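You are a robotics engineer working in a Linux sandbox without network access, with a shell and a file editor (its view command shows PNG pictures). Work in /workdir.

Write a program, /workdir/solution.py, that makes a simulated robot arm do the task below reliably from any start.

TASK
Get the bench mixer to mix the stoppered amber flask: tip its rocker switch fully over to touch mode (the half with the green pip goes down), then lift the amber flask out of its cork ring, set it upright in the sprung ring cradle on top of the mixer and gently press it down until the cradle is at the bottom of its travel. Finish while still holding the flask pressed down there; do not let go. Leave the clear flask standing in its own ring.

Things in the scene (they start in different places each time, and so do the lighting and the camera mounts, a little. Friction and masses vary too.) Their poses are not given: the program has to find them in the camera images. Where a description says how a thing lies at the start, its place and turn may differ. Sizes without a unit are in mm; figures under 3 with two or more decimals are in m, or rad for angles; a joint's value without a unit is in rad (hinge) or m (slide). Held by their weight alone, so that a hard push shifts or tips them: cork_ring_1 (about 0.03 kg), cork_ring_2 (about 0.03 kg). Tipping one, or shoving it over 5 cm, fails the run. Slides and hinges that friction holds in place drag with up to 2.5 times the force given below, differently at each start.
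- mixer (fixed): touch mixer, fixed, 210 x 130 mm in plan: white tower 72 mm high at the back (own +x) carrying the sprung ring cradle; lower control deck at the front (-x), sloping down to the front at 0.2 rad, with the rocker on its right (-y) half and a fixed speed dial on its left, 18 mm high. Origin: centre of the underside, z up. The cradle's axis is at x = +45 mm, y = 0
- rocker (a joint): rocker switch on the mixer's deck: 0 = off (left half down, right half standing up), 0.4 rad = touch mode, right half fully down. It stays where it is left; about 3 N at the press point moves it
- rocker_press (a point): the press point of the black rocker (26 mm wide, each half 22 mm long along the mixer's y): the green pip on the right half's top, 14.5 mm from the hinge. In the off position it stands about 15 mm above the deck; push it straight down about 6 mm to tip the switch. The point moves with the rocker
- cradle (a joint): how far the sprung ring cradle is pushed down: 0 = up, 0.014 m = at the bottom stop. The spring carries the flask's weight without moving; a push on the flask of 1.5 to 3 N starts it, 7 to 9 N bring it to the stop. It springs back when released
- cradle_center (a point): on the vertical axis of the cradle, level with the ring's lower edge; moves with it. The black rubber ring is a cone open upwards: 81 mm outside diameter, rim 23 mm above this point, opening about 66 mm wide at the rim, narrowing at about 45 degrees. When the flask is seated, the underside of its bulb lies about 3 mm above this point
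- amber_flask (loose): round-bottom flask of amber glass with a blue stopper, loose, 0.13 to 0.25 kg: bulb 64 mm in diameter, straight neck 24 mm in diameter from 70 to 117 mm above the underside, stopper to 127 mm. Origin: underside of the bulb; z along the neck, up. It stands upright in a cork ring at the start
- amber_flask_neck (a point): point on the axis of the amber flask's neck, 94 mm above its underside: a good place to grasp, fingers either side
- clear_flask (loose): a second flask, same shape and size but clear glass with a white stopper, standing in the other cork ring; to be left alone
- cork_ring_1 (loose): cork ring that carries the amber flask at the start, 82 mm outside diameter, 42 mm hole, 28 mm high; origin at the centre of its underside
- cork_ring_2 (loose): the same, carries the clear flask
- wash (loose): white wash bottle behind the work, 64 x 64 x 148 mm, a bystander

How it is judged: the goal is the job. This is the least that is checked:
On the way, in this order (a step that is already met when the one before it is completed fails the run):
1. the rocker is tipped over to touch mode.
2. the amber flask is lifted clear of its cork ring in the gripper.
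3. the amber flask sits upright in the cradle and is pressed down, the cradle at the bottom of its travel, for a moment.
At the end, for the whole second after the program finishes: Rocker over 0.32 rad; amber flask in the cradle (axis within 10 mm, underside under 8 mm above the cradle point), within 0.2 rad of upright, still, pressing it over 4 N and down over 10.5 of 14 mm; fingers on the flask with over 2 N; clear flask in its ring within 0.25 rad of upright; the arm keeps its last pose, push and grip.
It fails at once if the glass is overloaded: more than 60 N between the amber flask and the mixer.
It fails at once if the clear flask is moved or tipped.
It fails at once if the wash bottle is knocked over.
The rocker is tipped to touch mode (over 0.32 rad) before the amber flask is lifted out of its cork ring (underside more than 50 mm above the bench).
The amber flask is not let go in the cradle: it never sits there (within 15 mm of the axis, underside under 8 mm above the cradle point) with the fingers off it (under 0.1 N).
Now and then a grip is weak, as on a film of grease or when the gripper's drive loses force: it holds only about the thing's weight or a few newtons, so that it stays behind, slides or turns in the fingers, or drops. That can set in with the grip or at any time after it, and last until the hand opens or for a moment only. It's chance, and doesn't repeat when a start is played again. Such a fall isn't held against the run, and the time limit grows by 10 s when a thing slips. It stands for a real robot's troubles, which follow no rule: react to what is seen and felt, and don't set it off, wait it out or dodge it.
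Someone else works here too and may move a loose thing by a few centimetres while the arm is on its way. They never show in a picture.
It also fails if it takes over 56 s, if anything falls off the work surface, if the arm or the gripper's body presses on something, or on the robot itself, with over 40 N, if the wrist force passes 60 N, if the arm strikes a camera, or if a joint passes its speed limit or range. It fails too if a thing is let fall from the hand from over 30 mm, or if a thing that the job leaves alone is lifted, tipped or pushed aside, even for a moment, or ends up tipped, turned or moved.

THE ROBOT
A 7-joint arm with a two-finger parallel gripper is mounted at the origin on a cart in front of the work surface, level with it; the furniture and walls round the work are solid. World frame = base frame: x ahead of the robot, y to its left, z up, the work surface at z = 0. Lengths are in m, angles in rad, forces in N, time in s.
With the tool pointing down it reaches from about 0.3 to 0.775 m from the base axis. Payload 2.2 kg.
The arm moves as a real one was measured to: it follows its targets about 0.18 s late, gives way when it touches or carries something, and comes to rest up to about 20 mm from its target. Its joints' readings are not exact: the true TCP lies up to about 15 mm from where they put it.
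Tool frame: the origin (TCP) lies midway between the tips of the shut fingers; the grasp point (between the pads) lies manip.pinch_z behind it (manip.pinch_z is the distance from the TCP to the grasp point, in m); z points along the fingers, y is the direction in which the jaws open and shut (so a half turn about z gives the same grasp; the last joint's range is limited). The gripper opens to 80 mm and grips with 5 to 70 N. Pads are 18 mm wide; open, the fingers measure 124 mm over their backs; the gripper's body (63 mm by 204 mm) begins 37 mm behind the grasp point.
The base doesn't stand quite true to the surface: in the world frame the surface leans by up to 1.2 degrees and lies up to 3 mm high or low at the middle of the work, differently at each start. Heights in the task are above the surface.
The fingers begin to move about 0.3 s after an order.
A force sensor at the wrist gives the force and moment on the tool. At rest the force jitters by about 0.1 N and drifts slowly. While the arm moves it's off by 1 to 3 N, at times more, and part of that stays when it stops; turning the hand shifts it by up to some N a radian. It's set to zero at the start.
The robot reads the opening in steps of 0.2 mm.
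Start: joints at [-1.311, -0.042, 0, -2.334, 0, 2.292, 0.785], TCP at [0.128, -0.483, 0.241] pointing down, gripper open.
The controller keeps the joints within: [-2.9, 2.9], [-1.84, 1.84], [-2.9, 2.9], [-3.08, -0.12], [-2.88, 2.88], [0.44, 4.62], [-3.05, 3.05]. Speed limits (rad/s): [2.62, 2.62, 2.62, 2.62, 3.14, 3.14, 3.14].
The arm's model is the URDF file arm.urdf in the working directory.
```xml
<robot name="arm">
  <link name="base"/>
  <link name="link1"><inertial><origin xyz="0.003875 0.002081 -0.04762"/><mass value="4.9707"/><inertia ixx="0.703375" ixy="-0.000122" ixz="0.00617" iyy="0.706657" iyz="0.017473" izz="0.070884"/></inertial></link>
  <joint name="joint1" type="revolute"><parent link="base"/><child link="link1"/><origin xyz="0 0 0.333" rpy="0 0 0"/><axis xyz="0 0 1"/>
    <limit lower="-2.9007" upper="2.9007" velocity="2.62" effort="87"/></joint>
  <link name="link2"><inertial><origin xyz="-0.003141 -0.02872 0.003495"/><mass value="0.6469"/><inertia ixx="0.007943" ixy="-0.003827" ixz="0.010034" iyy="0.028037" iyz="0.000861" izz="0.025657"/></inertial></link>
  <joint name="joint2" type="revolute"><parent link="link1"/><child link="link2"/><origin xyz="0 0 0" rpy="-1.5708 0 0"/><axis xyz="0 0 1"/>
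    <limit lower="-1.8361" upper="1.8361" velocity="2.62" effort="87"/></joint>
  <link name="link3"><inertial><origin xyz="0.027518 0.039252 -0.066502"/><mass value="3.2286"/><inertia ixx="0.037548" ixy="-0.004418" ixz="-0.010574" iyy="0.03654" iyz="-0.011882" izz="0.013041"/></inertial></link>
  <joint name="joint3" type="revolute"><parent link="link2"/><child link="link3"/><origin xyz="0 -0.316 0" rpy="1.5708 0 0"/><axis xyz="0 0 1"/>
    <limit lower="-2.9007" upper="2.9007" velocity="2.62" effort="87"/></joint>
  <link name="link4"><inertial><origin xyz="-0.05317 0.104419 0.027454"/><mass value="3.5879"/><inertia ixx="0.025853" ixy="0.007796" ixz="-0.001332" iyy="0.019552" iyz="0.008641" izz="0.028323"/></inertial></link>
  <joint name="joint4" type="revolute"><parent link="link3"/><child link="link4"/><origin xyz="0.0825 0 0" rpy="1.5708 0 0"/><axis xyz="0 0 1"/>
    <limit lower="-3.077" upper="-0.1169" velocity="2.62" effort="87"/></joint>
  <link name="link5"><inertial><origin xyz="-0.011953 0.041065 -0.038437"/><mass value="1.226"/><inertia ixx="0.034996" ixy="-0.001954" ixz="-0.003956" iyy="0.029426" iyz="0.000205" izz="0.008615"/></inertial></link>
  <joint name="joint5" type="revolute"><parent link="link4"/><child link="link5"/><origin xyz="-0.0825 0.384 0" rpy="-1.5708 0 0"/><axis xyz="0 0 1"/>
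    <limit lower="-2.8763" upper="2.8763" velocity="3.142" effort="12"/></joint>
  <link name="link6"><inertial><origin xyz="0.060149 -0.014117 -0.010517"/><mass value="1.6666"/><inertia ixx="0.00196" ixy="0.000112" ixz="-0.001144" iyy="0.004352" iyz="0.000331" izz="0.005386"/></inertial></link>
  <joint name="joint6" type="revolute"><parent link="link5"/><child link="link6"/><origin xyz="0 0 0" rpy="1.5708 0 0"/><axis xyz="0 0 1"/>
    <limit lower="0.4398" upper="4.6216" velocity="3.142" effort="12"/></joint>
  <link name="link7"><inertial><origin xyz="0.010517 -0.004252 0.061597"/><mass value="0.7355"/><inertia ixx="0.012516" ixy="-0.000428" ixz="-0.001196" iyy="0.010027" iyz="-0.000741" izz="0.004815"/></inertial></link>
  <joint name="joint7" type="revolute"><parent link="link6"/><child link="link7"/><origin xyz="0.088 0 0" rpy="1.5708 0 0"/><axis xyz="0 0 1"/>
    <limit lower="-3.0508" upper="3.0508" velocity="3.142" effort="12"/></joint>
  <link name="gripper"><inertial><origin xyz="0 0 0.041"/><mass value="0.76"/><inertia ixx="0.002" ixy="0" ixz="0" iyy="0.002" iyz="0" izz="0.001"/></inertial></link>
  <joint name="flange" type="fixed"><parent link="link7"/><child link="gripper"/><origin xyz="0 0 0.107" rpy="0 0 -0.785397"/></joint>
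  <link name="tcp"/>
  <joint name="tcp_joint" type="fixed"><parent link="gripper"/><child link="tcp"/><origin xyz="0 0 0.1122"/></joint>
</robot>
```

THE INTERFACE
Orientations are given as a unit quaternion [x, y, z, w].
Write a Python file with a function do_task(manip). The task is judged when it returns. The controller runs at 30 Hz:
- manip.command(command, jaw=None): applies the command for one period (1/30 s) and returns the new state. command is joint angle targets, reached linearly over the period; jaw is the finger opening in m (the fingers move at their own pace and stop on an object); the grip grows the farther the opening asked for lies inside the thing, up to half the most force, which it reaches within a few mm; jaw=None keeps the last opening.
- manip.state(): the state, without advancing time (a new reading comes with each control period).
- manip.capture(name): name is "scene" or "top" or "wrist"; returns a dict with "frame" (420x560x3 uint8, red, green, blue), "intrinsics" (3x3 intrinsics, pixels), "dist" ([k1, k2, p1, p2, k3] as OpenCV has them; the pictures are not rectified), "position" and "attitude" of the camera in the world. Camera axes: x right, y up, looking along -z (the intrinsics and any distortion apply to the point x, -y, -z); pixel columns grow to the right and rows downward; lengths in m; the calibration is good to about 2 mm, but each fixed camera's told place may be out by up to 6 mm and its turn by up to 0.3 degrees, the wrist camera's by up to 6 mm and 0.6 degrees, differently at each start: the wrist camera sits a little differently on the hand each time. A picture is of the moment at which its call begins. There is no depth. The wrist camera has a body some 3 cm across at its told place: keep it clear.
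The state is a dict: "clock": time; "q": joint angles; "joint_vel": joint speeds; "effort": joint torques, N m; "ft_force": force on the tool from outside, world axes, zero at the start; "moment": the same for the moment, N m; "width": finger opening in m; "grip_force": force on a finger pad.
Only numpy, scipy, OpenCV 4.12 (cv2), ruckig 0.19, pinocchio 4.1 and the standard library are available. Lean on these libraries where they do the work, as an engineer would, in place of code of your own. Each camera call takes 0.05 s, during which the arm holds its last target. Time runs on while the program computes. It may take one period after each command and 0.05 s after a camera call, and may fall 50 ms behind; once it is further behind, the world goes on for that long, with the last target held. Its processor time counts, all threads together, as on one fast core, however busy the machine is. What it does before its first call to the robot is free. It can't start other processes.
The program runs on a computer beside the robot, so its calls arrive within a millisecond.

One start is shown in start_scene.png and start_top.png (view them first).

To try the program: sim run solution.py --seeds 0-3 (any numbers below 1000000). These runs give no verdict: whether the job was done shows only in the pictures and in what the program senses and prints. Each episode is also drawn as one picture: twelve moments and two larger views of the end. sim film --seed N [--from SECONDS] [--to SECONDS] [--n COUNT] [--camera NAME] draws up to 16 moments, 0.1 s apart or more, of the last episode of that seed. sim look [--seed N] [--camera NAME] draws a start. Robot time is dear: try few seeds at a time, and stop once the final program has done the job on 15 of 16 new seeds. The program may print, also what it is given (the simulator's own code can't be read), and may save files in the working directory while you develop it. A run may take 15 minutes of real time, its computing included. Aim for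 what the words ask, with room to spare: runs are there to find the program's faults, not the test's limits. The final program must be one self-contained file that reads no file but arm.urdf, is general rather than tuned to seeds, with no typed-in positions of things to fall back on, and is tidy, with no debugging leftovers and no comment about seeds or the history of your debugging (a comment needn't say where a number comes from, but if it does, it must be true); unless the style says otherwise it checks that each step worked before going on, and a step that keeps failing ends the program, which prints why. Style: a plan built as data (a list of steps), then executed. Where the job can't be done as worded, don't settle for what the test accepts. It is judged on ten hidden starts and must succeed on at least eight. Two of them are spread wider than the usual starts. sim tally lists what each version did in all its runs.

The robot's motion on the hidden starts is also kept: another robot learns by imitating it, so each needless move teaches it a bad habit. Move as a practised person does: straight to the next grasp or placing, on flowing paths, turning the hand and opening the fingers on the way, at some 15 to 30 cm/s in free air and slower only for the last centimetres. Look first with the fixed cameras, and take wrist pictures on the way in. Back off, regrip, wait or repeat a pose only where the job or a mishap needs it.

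View /workdir/start_scene.png

View /workdir/start_top.png

```bash
cd /workdir; ls -la; sim --help; sim run --help; sim look --help; sim film --help; nproc; python3 -V; python3 -c "import cv2,pinocchio,ruckig,matplotlib"
```

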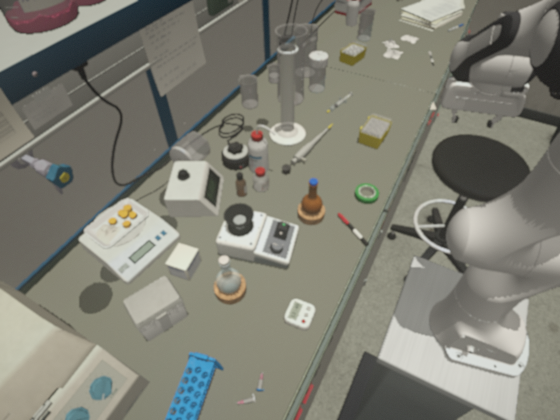

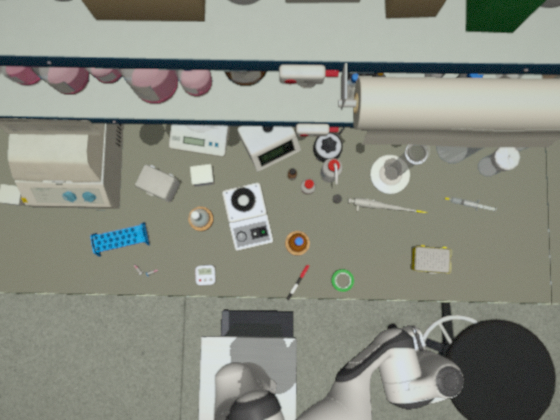

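```text
total 644
drwxr-xr-x  3 agent agent   4096 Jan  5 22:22 .
drwxr-xr-x 23 root  root    4096 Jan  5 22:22 ..
-rw-r--r--  1 agent agent   3568 Jan  1  1970 arm.urdf
drwxr-xr-x  2 agent agent   4096 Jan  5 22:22 pics
-rw-r--r--  1 agent agent 308031 Jan  1  1970 start_scene.png
-rw-r--r--  1 agent agent 327819 Jan  1  1970 start_top.png
usage: sim [-h] {run,look,film,tally} ...

positional arguments:
  {run,look,film,tally}

options:
  -h, --help            show this help message and exit
usage: sim run [-h] [--seeds SEEDS] [--film] program

positional arguments:
  program

options:
  -h, --help     show this help message and exit
  --seeds SEEDS
  --film
usage: sim look [-h] [--seed SEED] [--camera CAMERA]

options:
  -h, --help       show this help message and exit
  --seed SEED
  --camera CAMERA
usage: sim film [-h] [--seed SEED] [--from START] [--to STOP] [--n N]
                [--camera CAMERA]

options:
  -h, --help       show this help message and exit
  --seed SEED
  --from START
  --to STOP
  --n N
  --camera CAMERA
4
Python 3.13.15
Traceback (most recent call last):
  File "<string>", line 1, in <module>
    import cv2,pinocchio,ruckig,matplotlib
ModuleNotFoundError: No module named 'matplotlib'
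```

```bash
cd /workdir; ls pics; sim look --seed 1; sim look --seed 1 --camera wrist; sim look --seed 2 --camera top; ls pics
mkdir -p d; cat > probe.py <<'E'
import numpy as np, pickle, time, glob
def do_task(m):
    np.set_printoptions(precision=4,suppress=True)
    c={n:m.capture(n) for n in ("scene","top","wrist")}
    print(m.state(), m.pinch_z, [a for a in dir(m) if a[0]!='_'])
    for n in c: print(n,{k:v for k,v in c[n].items() if k!='frame'})
    pickle.dump(c,open('d/start_%d.pkl'%int(c['top']['frame'].sum()),'wb'))
E
time sim run probe.py --seeds 0-1; ls d pics
```

```text
picture: /workdir/pics/look_1.png
picture: /workdir/pics/look_2.png
picture: /workdir/pics/look_3.png
look_1.png
look_2.png
look_3.png
seed 0: ran (1.45 s)
  peaks (forces smoothed over 0.04 s; joint_speed as a share of its limit): {'wrist_N': 0.07, 'joint_speed': 0.0}
  printed:
    {'clock': 0.15, 'q': array([-1.3111, -0.0426,  0.0001, -2.3391, -0.    ,  2.2925,  0.7854]), 'joint_vel': array([-0.0018,  0.0007, -0.0011, -0.0001,  0.0001, -0.0011, -0.0015]), 'effort': array([ -0.0692, -26.7142,  -0.1113,  21.379 ,   0.4738,   2.4388,
            -0.0456]), 'ft_force': array([ 0.0132,  0.0269, -0.0849]), 'moment': array([ 0.0053,  0.0029, -0.0008]), 'grip_force': 0.0, 'width': 0.0804} 0.0088 ['Unreachable', 'capture', 'command', 'pinch_z', 'state']
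    scene {'intrinsics': array([[372.5935,   0.    , 278.8168],
           [  0.    , 372.5935, 206.7924],
           [  0.    ,   0.    ,   1.    ]]), 'dist': array([-0.0363,  0.    ,  0.    ,  0.    ,  0.    ]), 'position': array([0.2062, 0.5163, 0.8626]), 'attitude': array([-0.0878,  0.3456,  0.9123, -0.2016])}
    top {'intrinsics': array([[503.3244,   0.    , 271.1817],
           [  0.    , 503.3244, 213.2586],
           [  0.    ,   0.    ,   1.    ]]), 'dist': array([0.026, 0.   , 0.   , 0.   , 0.   ]), 'position': array([ 0.4155, -0.0838,  1.7168]), 'attitude': array([ 0.0324, -0.0255, -0.7057,  0.7073])}
    wrist {'intrinsics': array([[317.9398,   0.    , 279.431 ],
           [  0.    , 317.9398, 210.2298],
           [  0.    ,   0.    ,   1.    ]]), 'dist': array([-0.0008,  0.    ,  0.    ,  0.    ,  0.    ]), 'position': array([ 0.1515, -0.5462,  0.3327]), 'attitude': array([ 0.0211, -0.1611,  0.9784, -0.1279])}
seed 1: ran (1.45 s)
  peaks (forces smoothed over 0.04 s; joint_speed as a share of its limit): {'wrist_N': 0.08, 'joint_speed': 0.0}
  printed:
    {'clock': 0.15, 'q': array([-1.3111, -0.0426,  0.0001, -2.3391, -0.    ,  2.2925,  0.7854]), 'joint_vel': array([ 0.0007, -0.0039, -0.0005, -0.0002,  0.0012, -0.0001,  0.0011]), 'effort': array([  0.4453, -26.8822,   0.4088,  21.2944,   0.4583,   2.433 ,
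            -0.0432]), 'ft_force': array([0.0336, 0.0714, 0.0725]), 'moment': array([ 0.0011, -0.0006, -0.0058]), 'grip_force': 0.0, 'width': 0.0804} 0.0088 ['Unreachable', 'capture', 'command', 'pinch_z', 'state']
    scene {'intrinsics': array([[372.5935,   0.    , 278.8168],
           [  0.    , 372.5935, 206.7924],
           [  0.    ,   0.    ,   1.    ]]), 'dist': array([-0.0363,  0.    ,  0.    ,  0.    ,  0.    ]), 'position': array([0.2363, 0.5452, 0.86  ]), 'attitude': array([-0.0834,  0.3467,  0.9045, -0.2341])}
    top {'intrinsics': array([[503.3244,   0.    , 271.1817],
           [  0.    , 503.3244, 213.2586],
           [  0.    ,   0.    ,   1.    ]]), 'dist': array([0.026, 0.   , 0.   , 0.   , 0.   ]), 'position': array([ 0.443 , -0.0735,  1.7111]), 'attitude': array([-0.0143,  0.018 ,  0.7136, -0.7001])}
    wrist {'intrinsics': array([[317.9398,   0.    , 279.431 ],
           [  0.    , 317.9398, 210.2298],
           [  0.    ,   0.    ,   1.    ]]), 'dist': array([-0.0008,  0.    ,  0.    ,  0.    ,  0.    ]), 'position': array([ 0.1515, -0.5462,  0.3327]), 'attitude': array([ 0.0211, -0.1611,  0.9784, -0.1279])}
2 run
d:
start_95562749.pkl
start_98669549.pkl

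pics:
look_1.png
look_2.png
look_3.png

real	0m3.838s
user	0m0.020s
sys	0m0.004s
```

```bash
cd /workdir; for s in 2 3 4 5 6 7 8 9 10 11 12 13; do sim look --seed $s --camera top;sim look --seed $s --camera scene; done | tail -1; python3 -c "
import cv2,numpy as np
print(cv2.imread('pics/look_4.png').shape, cv2.imread('pics/look_1.png').shape)
"
```

View /workdir/pics/look_1.png

View /workdir/pics/look_2.png

```text
picture: /workdir/pics/look_27.png
(420, 560, 3) (420, 560, 3)
```

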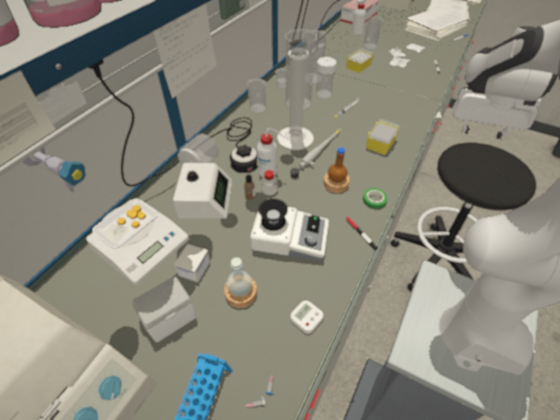

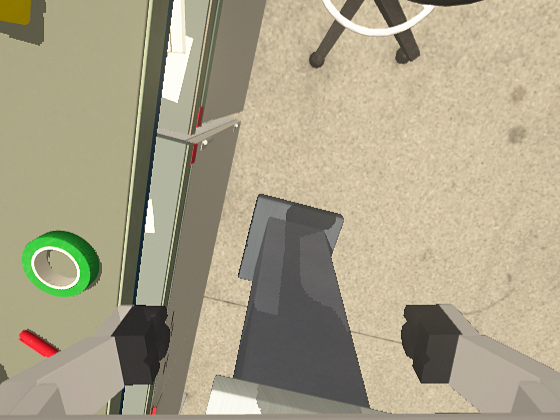

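```bash
cd /workdir; python3 -c "
import cv2,numpy as np
T=[cv2.resize(cv2.imread('pics/look_%d.png'%i)[130:300,150:370],None,fx=2,fy=2,interpolation=cv2.INTER_CUBIC) for i in range(4,28,2)]
S=[cv2.resize(cv2.imread('pics/look_%d.png'%i)[120:340,170:390],None,fx=2,fy=2,interpolation=cv2.INTER_CUBIC) for i in range(5,28,2)]
for n,A in (('T',T),('S',S)): cv2.imwrite('d/%s.png'%n,np.vstack([np.hstack(A[i:i+4]) for i in (0,4,8)]))
"
```

View /workdir/d/T.png

View /workdir/d/S.png

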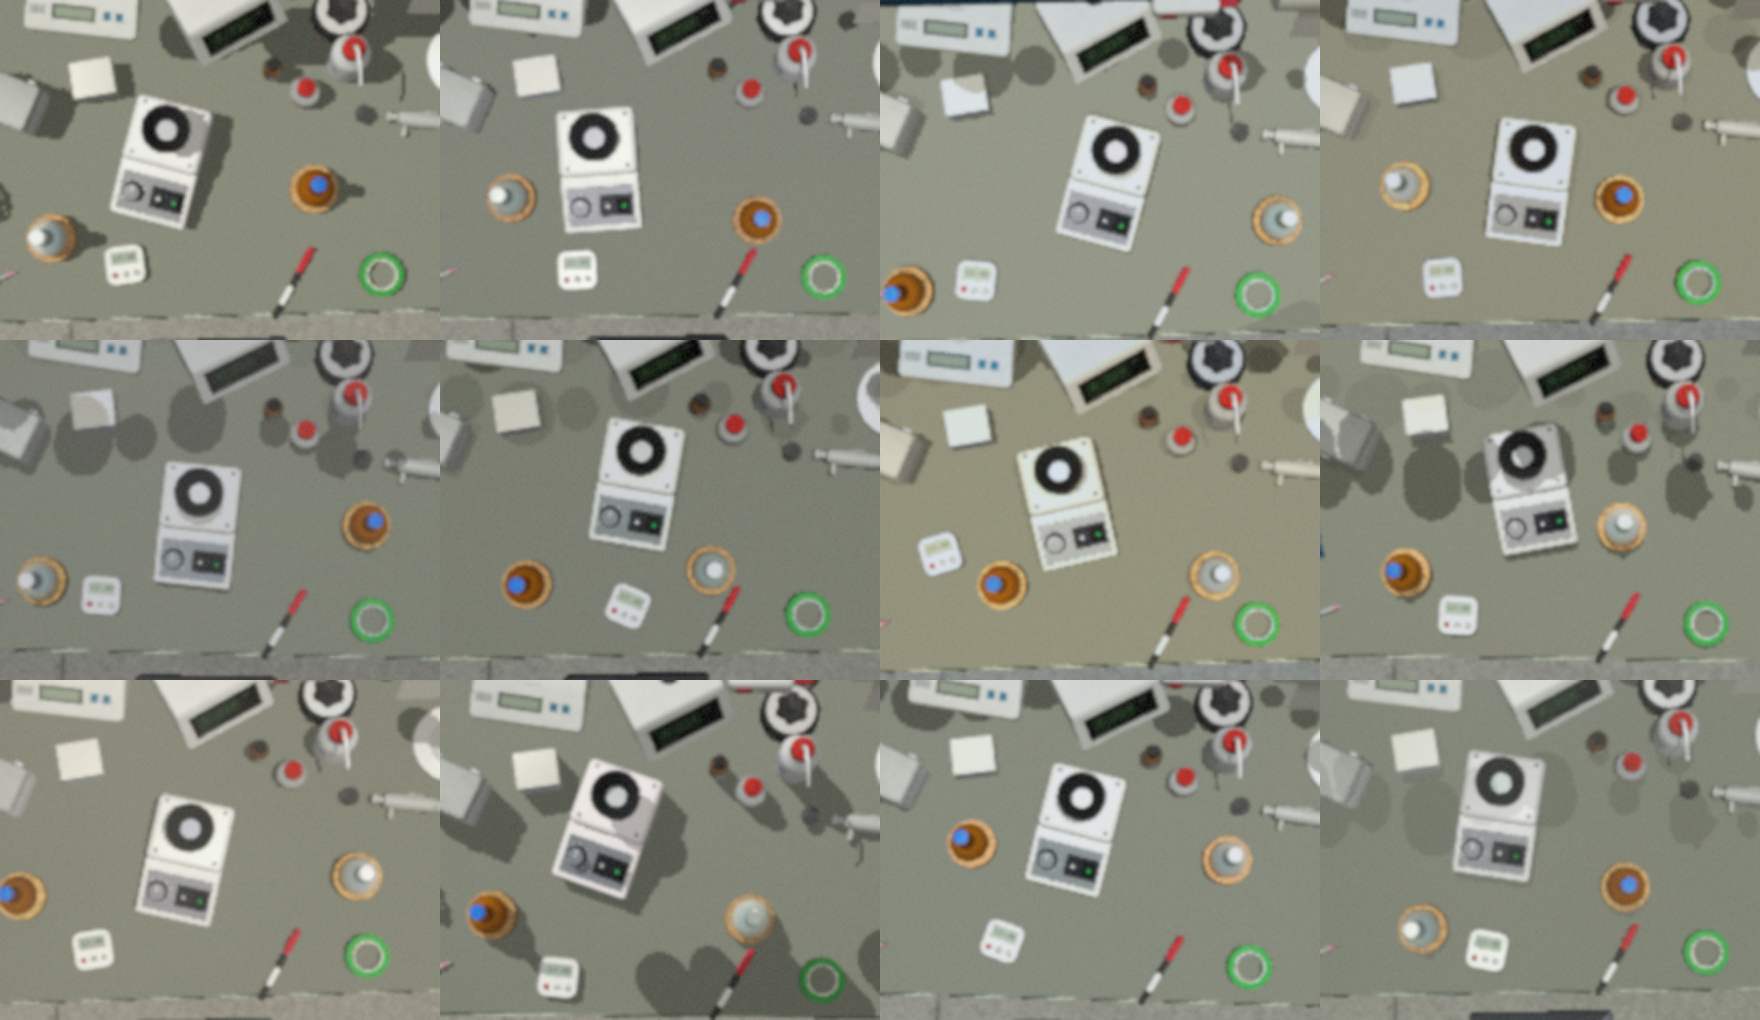

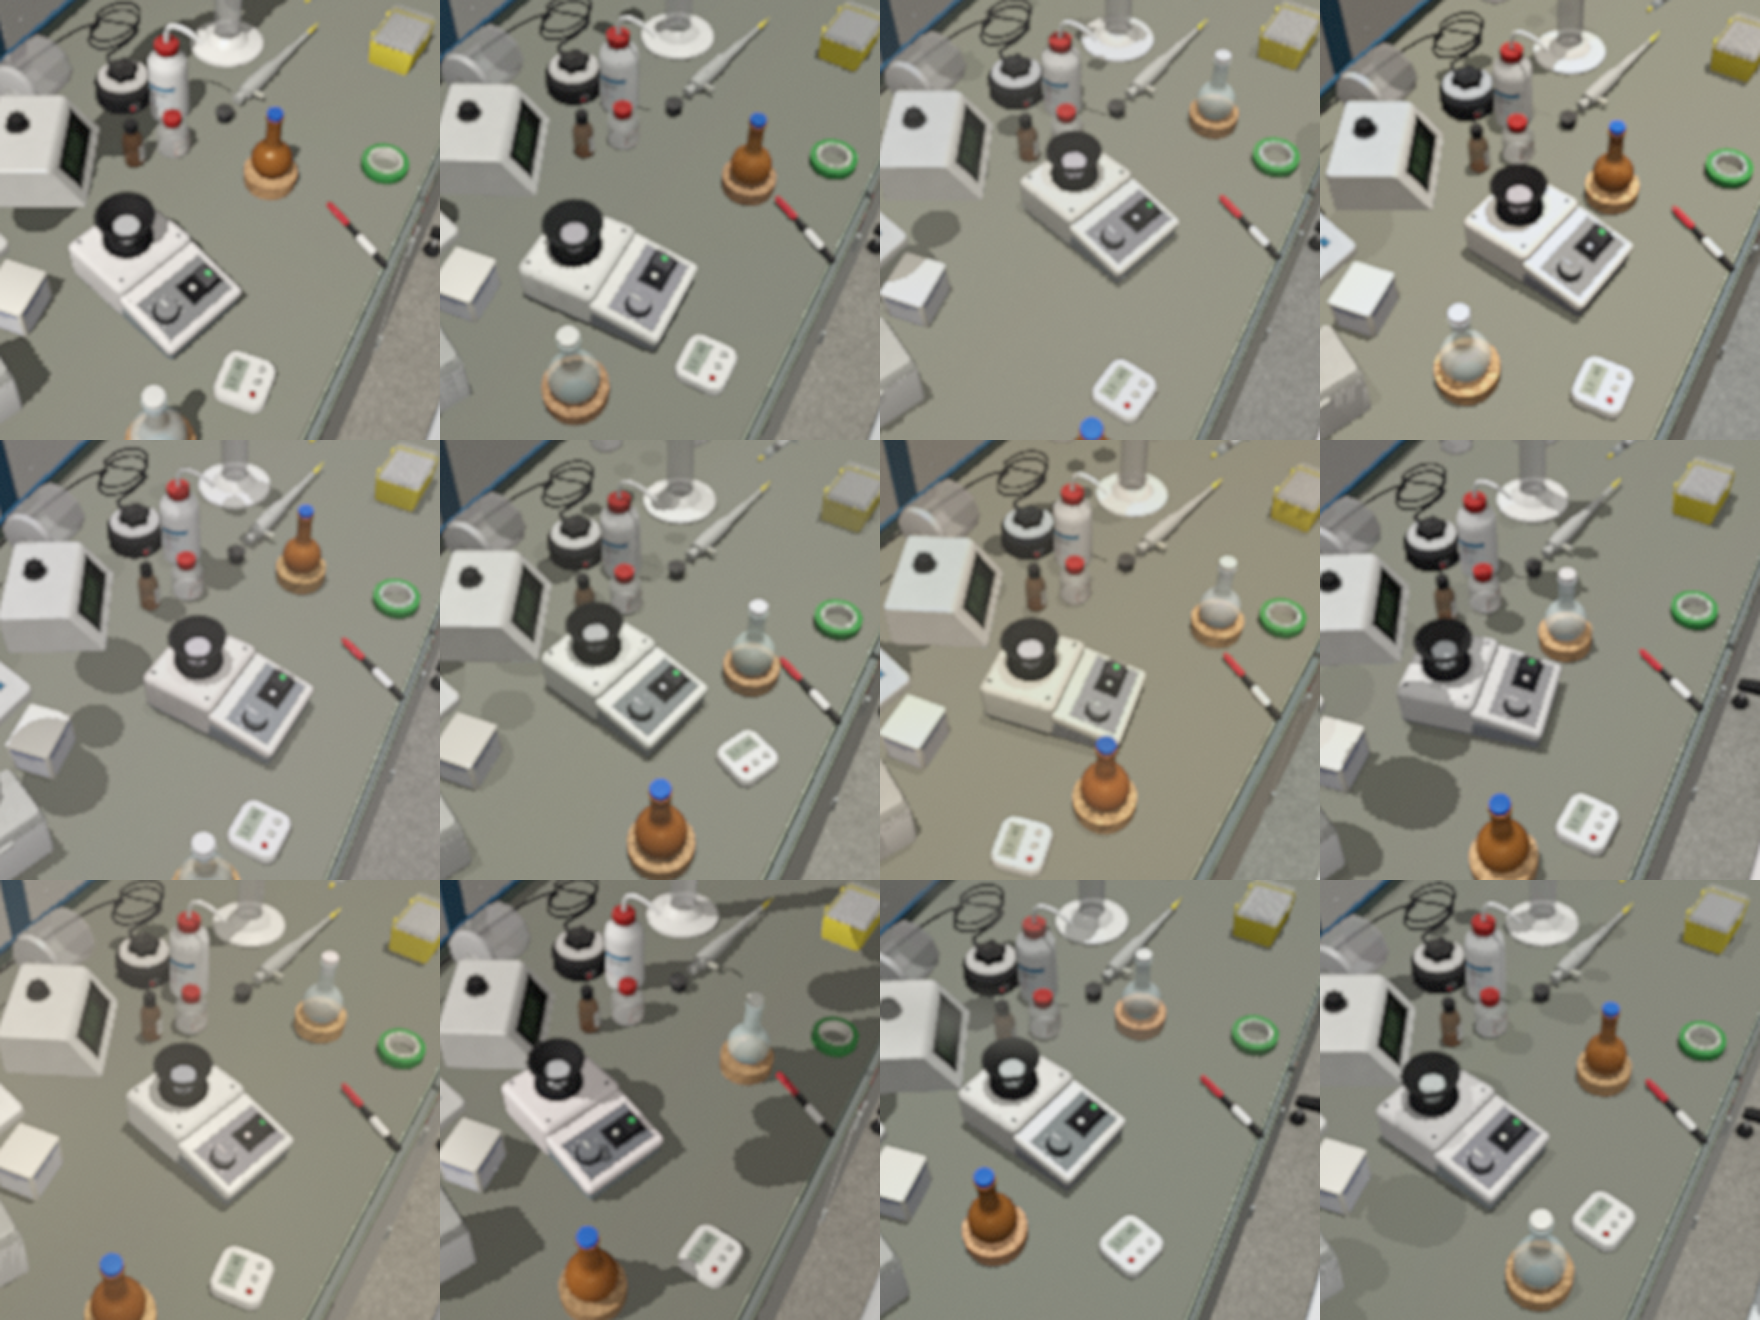

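```bash
cd /workdir; cat > u.py <<'E'
import numpy as np, cv2, pickle, pinocchio as pin
from scipy.spatial.transform import Rotation as Rot
np.set_printoptions(precision=4,suppress=True,linewidth=170)
M=pin.buildModelFromUrdf('arm.urdf');D=M.createData();F=M.getFrameId('tcp')
def fk(q):
    pin.framesForwardKinematics(M,D,np.array(q));return D.oMf[F].copy()
def camR(c): return Rot.from_quat(c['attitude']).as_matrix()@np.diag([1,-1,-1])
def ray(c,uv):
    p=cv2.undistortPoints(np.array([[uv]],float),c['intrinsics'],c['dist']).ravel()
    d=camR(c)@[*p,1];return c['position'],d/np.linalg.norm(d)
def tri(rs):
    A=sum(np.eye(3)-np.outer(d,d) for o,d in rs);b=sum((np.eye(3)-np.outer(d,d))@o for o,d in rs)
    p=np.linalg.solve(A,b);return p,np.array([np.linalg.norm(np.cross(p-o,d)) for o,d in rs])
def plot(fn,t,panels,W=1500,H=220):
    out=[]
    for name,Y in panels:
        Y=np.array(Y,float).reshape(len(t),-1);im=np.full((H,W,3),255,np.uint8);lo,hi=Y.min(),Y.max()+1e-9
        X=lambda a:(60+(a-t[0])/(t[-1]-t[0])*(W-70));Z=lambda y:H-10-(y-lo)/(hi-lo)*(H-25)
        for s in range(int(np.ceil(t[0])),int(t[-1])+1):
            cv2.line(im,(int(X(s)),0),(int(X(s)),H),(225,225,225));cv2.putText(im,str(s),(int(X(s)),H-2),0,.35,(0,0,0))
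        for v in list(np.linspace(lo,hi,5)):
            cv2.line(im,(60,int(Z(v))),(W,int(Z(v))),(225,225,225));cv2.putText(im,'%.3g'%v,(0,int(Z(v))),0,.4,(0,0,0))
        if lo<0<hi: cv2.line(im,(60,int(Z(0))),(W,int(Z(0))),(120,120,120))
        for k in range(Y.shape[1]):
            cv2.polylines(im,[np.c_[X(t),Z(Y[:,k])].astype(np.int32)],False,[(0,0,255),(0,160,0),(255,0,0),(0,0,0),(200,0,200),(0,180,220),(200,200,0)][k],1,cv2.LINE_AA)
        cv2.putText(im,name,(80,14),0,.5,(0,0,0));out.append(im)
    cv2.imwrite(fn,np.vstack(out))
E
python3 -c "
from u import *
import glob
for f in glob.glob('d/start*'):
    c=pickle.load(open(f,'rb'));print(f,c['top']['position'])
    for n in ('top','scene'):
        h=cv2.cvtColor(c[n]['frame'],cv2.COLOR_RGB2HSV)
        for nm,lo,hi,z in (('blue',(105,130,110),(120,255,255),.147),('green',(55,100,70),(80,255,255),.06)):
            k,l,s,ce=cv2.connectedComponentsWithStats(cv2.inRange(h,lo,hi))
            for i in range(1,k):
                o,d=ray(c[n],ce[i]);print(n,nm,s[i,4],ce[i],o+d*(z-o[2])/d[2])
    T=fk([-1.3111, -0.0426,  0.0001, -2.3391, -0.    ,  2.2925,  0.7854]);w=c['wrist']
    print(T, T.actInv(w['position']),T.rotation.T@camR(w))
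    cv2.imwrite(f+'.png',w['frame'][...,::-1])
cv2.imwrite('d/w.png',np.vstack([cv2.resize(cv2.imread(f)[260:],None,fx=3,fy=3) for f in glob.glob('d/start*png')]))
"
```

View /workdir/d/w.png

```text
d/start_95562749.pkl [ 0.443  -0.0735  1.7111]
top blue 1 [465.  63.] [ 0.9751 -0.7002  0.147 ]
top blue 6 [469.1667  62.5   ] [ 0.9764 -0.7132  0.147 ]
top blue 18 [344.6667  66.5   ] [ 0.9722 -0.3226  0.147 ]
top blue 1 [468.  64.] [ 0.9717 -0.7094  0.147 ]
top blue 35 [343.9429 223.3429] [ 0.4787 -0.3081  0.147 ]
top green 5 [458.   2.] [ 1.2101 -0.718   0.06  ]
top green 5 [521.   2.] [ 1.2046 -0.9258  0.06  ]
top green 5 [458.   8.] [ 1.1899 -0.7174  0.06  ]
top green 1 [464.  10.] [ 1.1827 -0.7371  0.06  ]
top green 1 [458.  13.] [ 1.1731 -0.7169  0.06  ]
top green 1 [458.  15.] [ 1.1663 -0.7167  0.06  ]
top green 1 [509.  14.] [ 1.1654 -0.8851  0.06  ]
top green 1 [458.  18.] [ 1.1563 -0.7165  0.06  ]
top green 1 [504.  18.] [ 1.1524 -0.8682  0.06  ]
top green 9 [274. 232.] [ 0.4567 -0.0911  0.06  ]
top green 151 [336.3974 265.4834] [ 0.3435 -0.2928  0.06  ]
scene blue 26 [340.5 150. ] [ 0.4847 -0.3066  0.147 ]
scene green 127 [374.5669 201.9134] [ 0.3369 -0.2401  0.06  ]
scene green 12 [314.8333 217.9167] [ 0.464  -0.0985  0.06  ]
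  R =
   0.256879   -0.966443 -0.00102456
  -0.966435   -0.256881  0.00386655
-0.00399999  -3.069e-06   -0.999992
  p =  0.127953 -0.481371  0.239543
 [ 0.0683 -0.0061 -0.0934] [[ 0.0002 -0.9485 -0.3169]
 [ 1.      0.0002  0.0002]
 [-0.0001 -0.3169  0.9485]]
d/start_98669549.pkl [ 0.4155 -0.0838  1.7168]
top blue 45 [357.9778  76.1556] [ 0.9831 -0.3437  0.147 ]
top blue 38 [479.3947  74.5   ] [ 0.9865 -0.7267  0.147 ]
top blue 33 [167.9394 238.4242] [0.4648 0.2536 0.147 ]
top green 1971 [506.5008  13.4678] [ 1.2273 -0.8574  0.06  ]
top green 9 [236. 250.] [0.43   0.0479 0.06  ]
top green 131 [342.9618 275.5038] [ 0.348  -0.3021  0.06  ]
scene blue 82 [231.7561 312.6707] [0.4566 0.2502 0.147 ]
scene green 86 [359.3372 201.0698] [ 0.3242 -0.2412  0.06  ]
scene green 4 [288.5 263.5] [0.4233 0.0403 0.06  ]
  R =
   0.256879   -0.966443 -0.00102456
  -0.966435   -0.256881  0.00386655
-0.00399999  -3.069e-06   -0.999992
  p =  0.127953 -0.481371  0.239543
 [ 0.0683 -0.0061 -0.0934] [[ 0.0002 -0.9485 -0.3169]
 [ 1.      0.0002  0.0002]
 [-0.0001 -0.3169  0.9485]]
```

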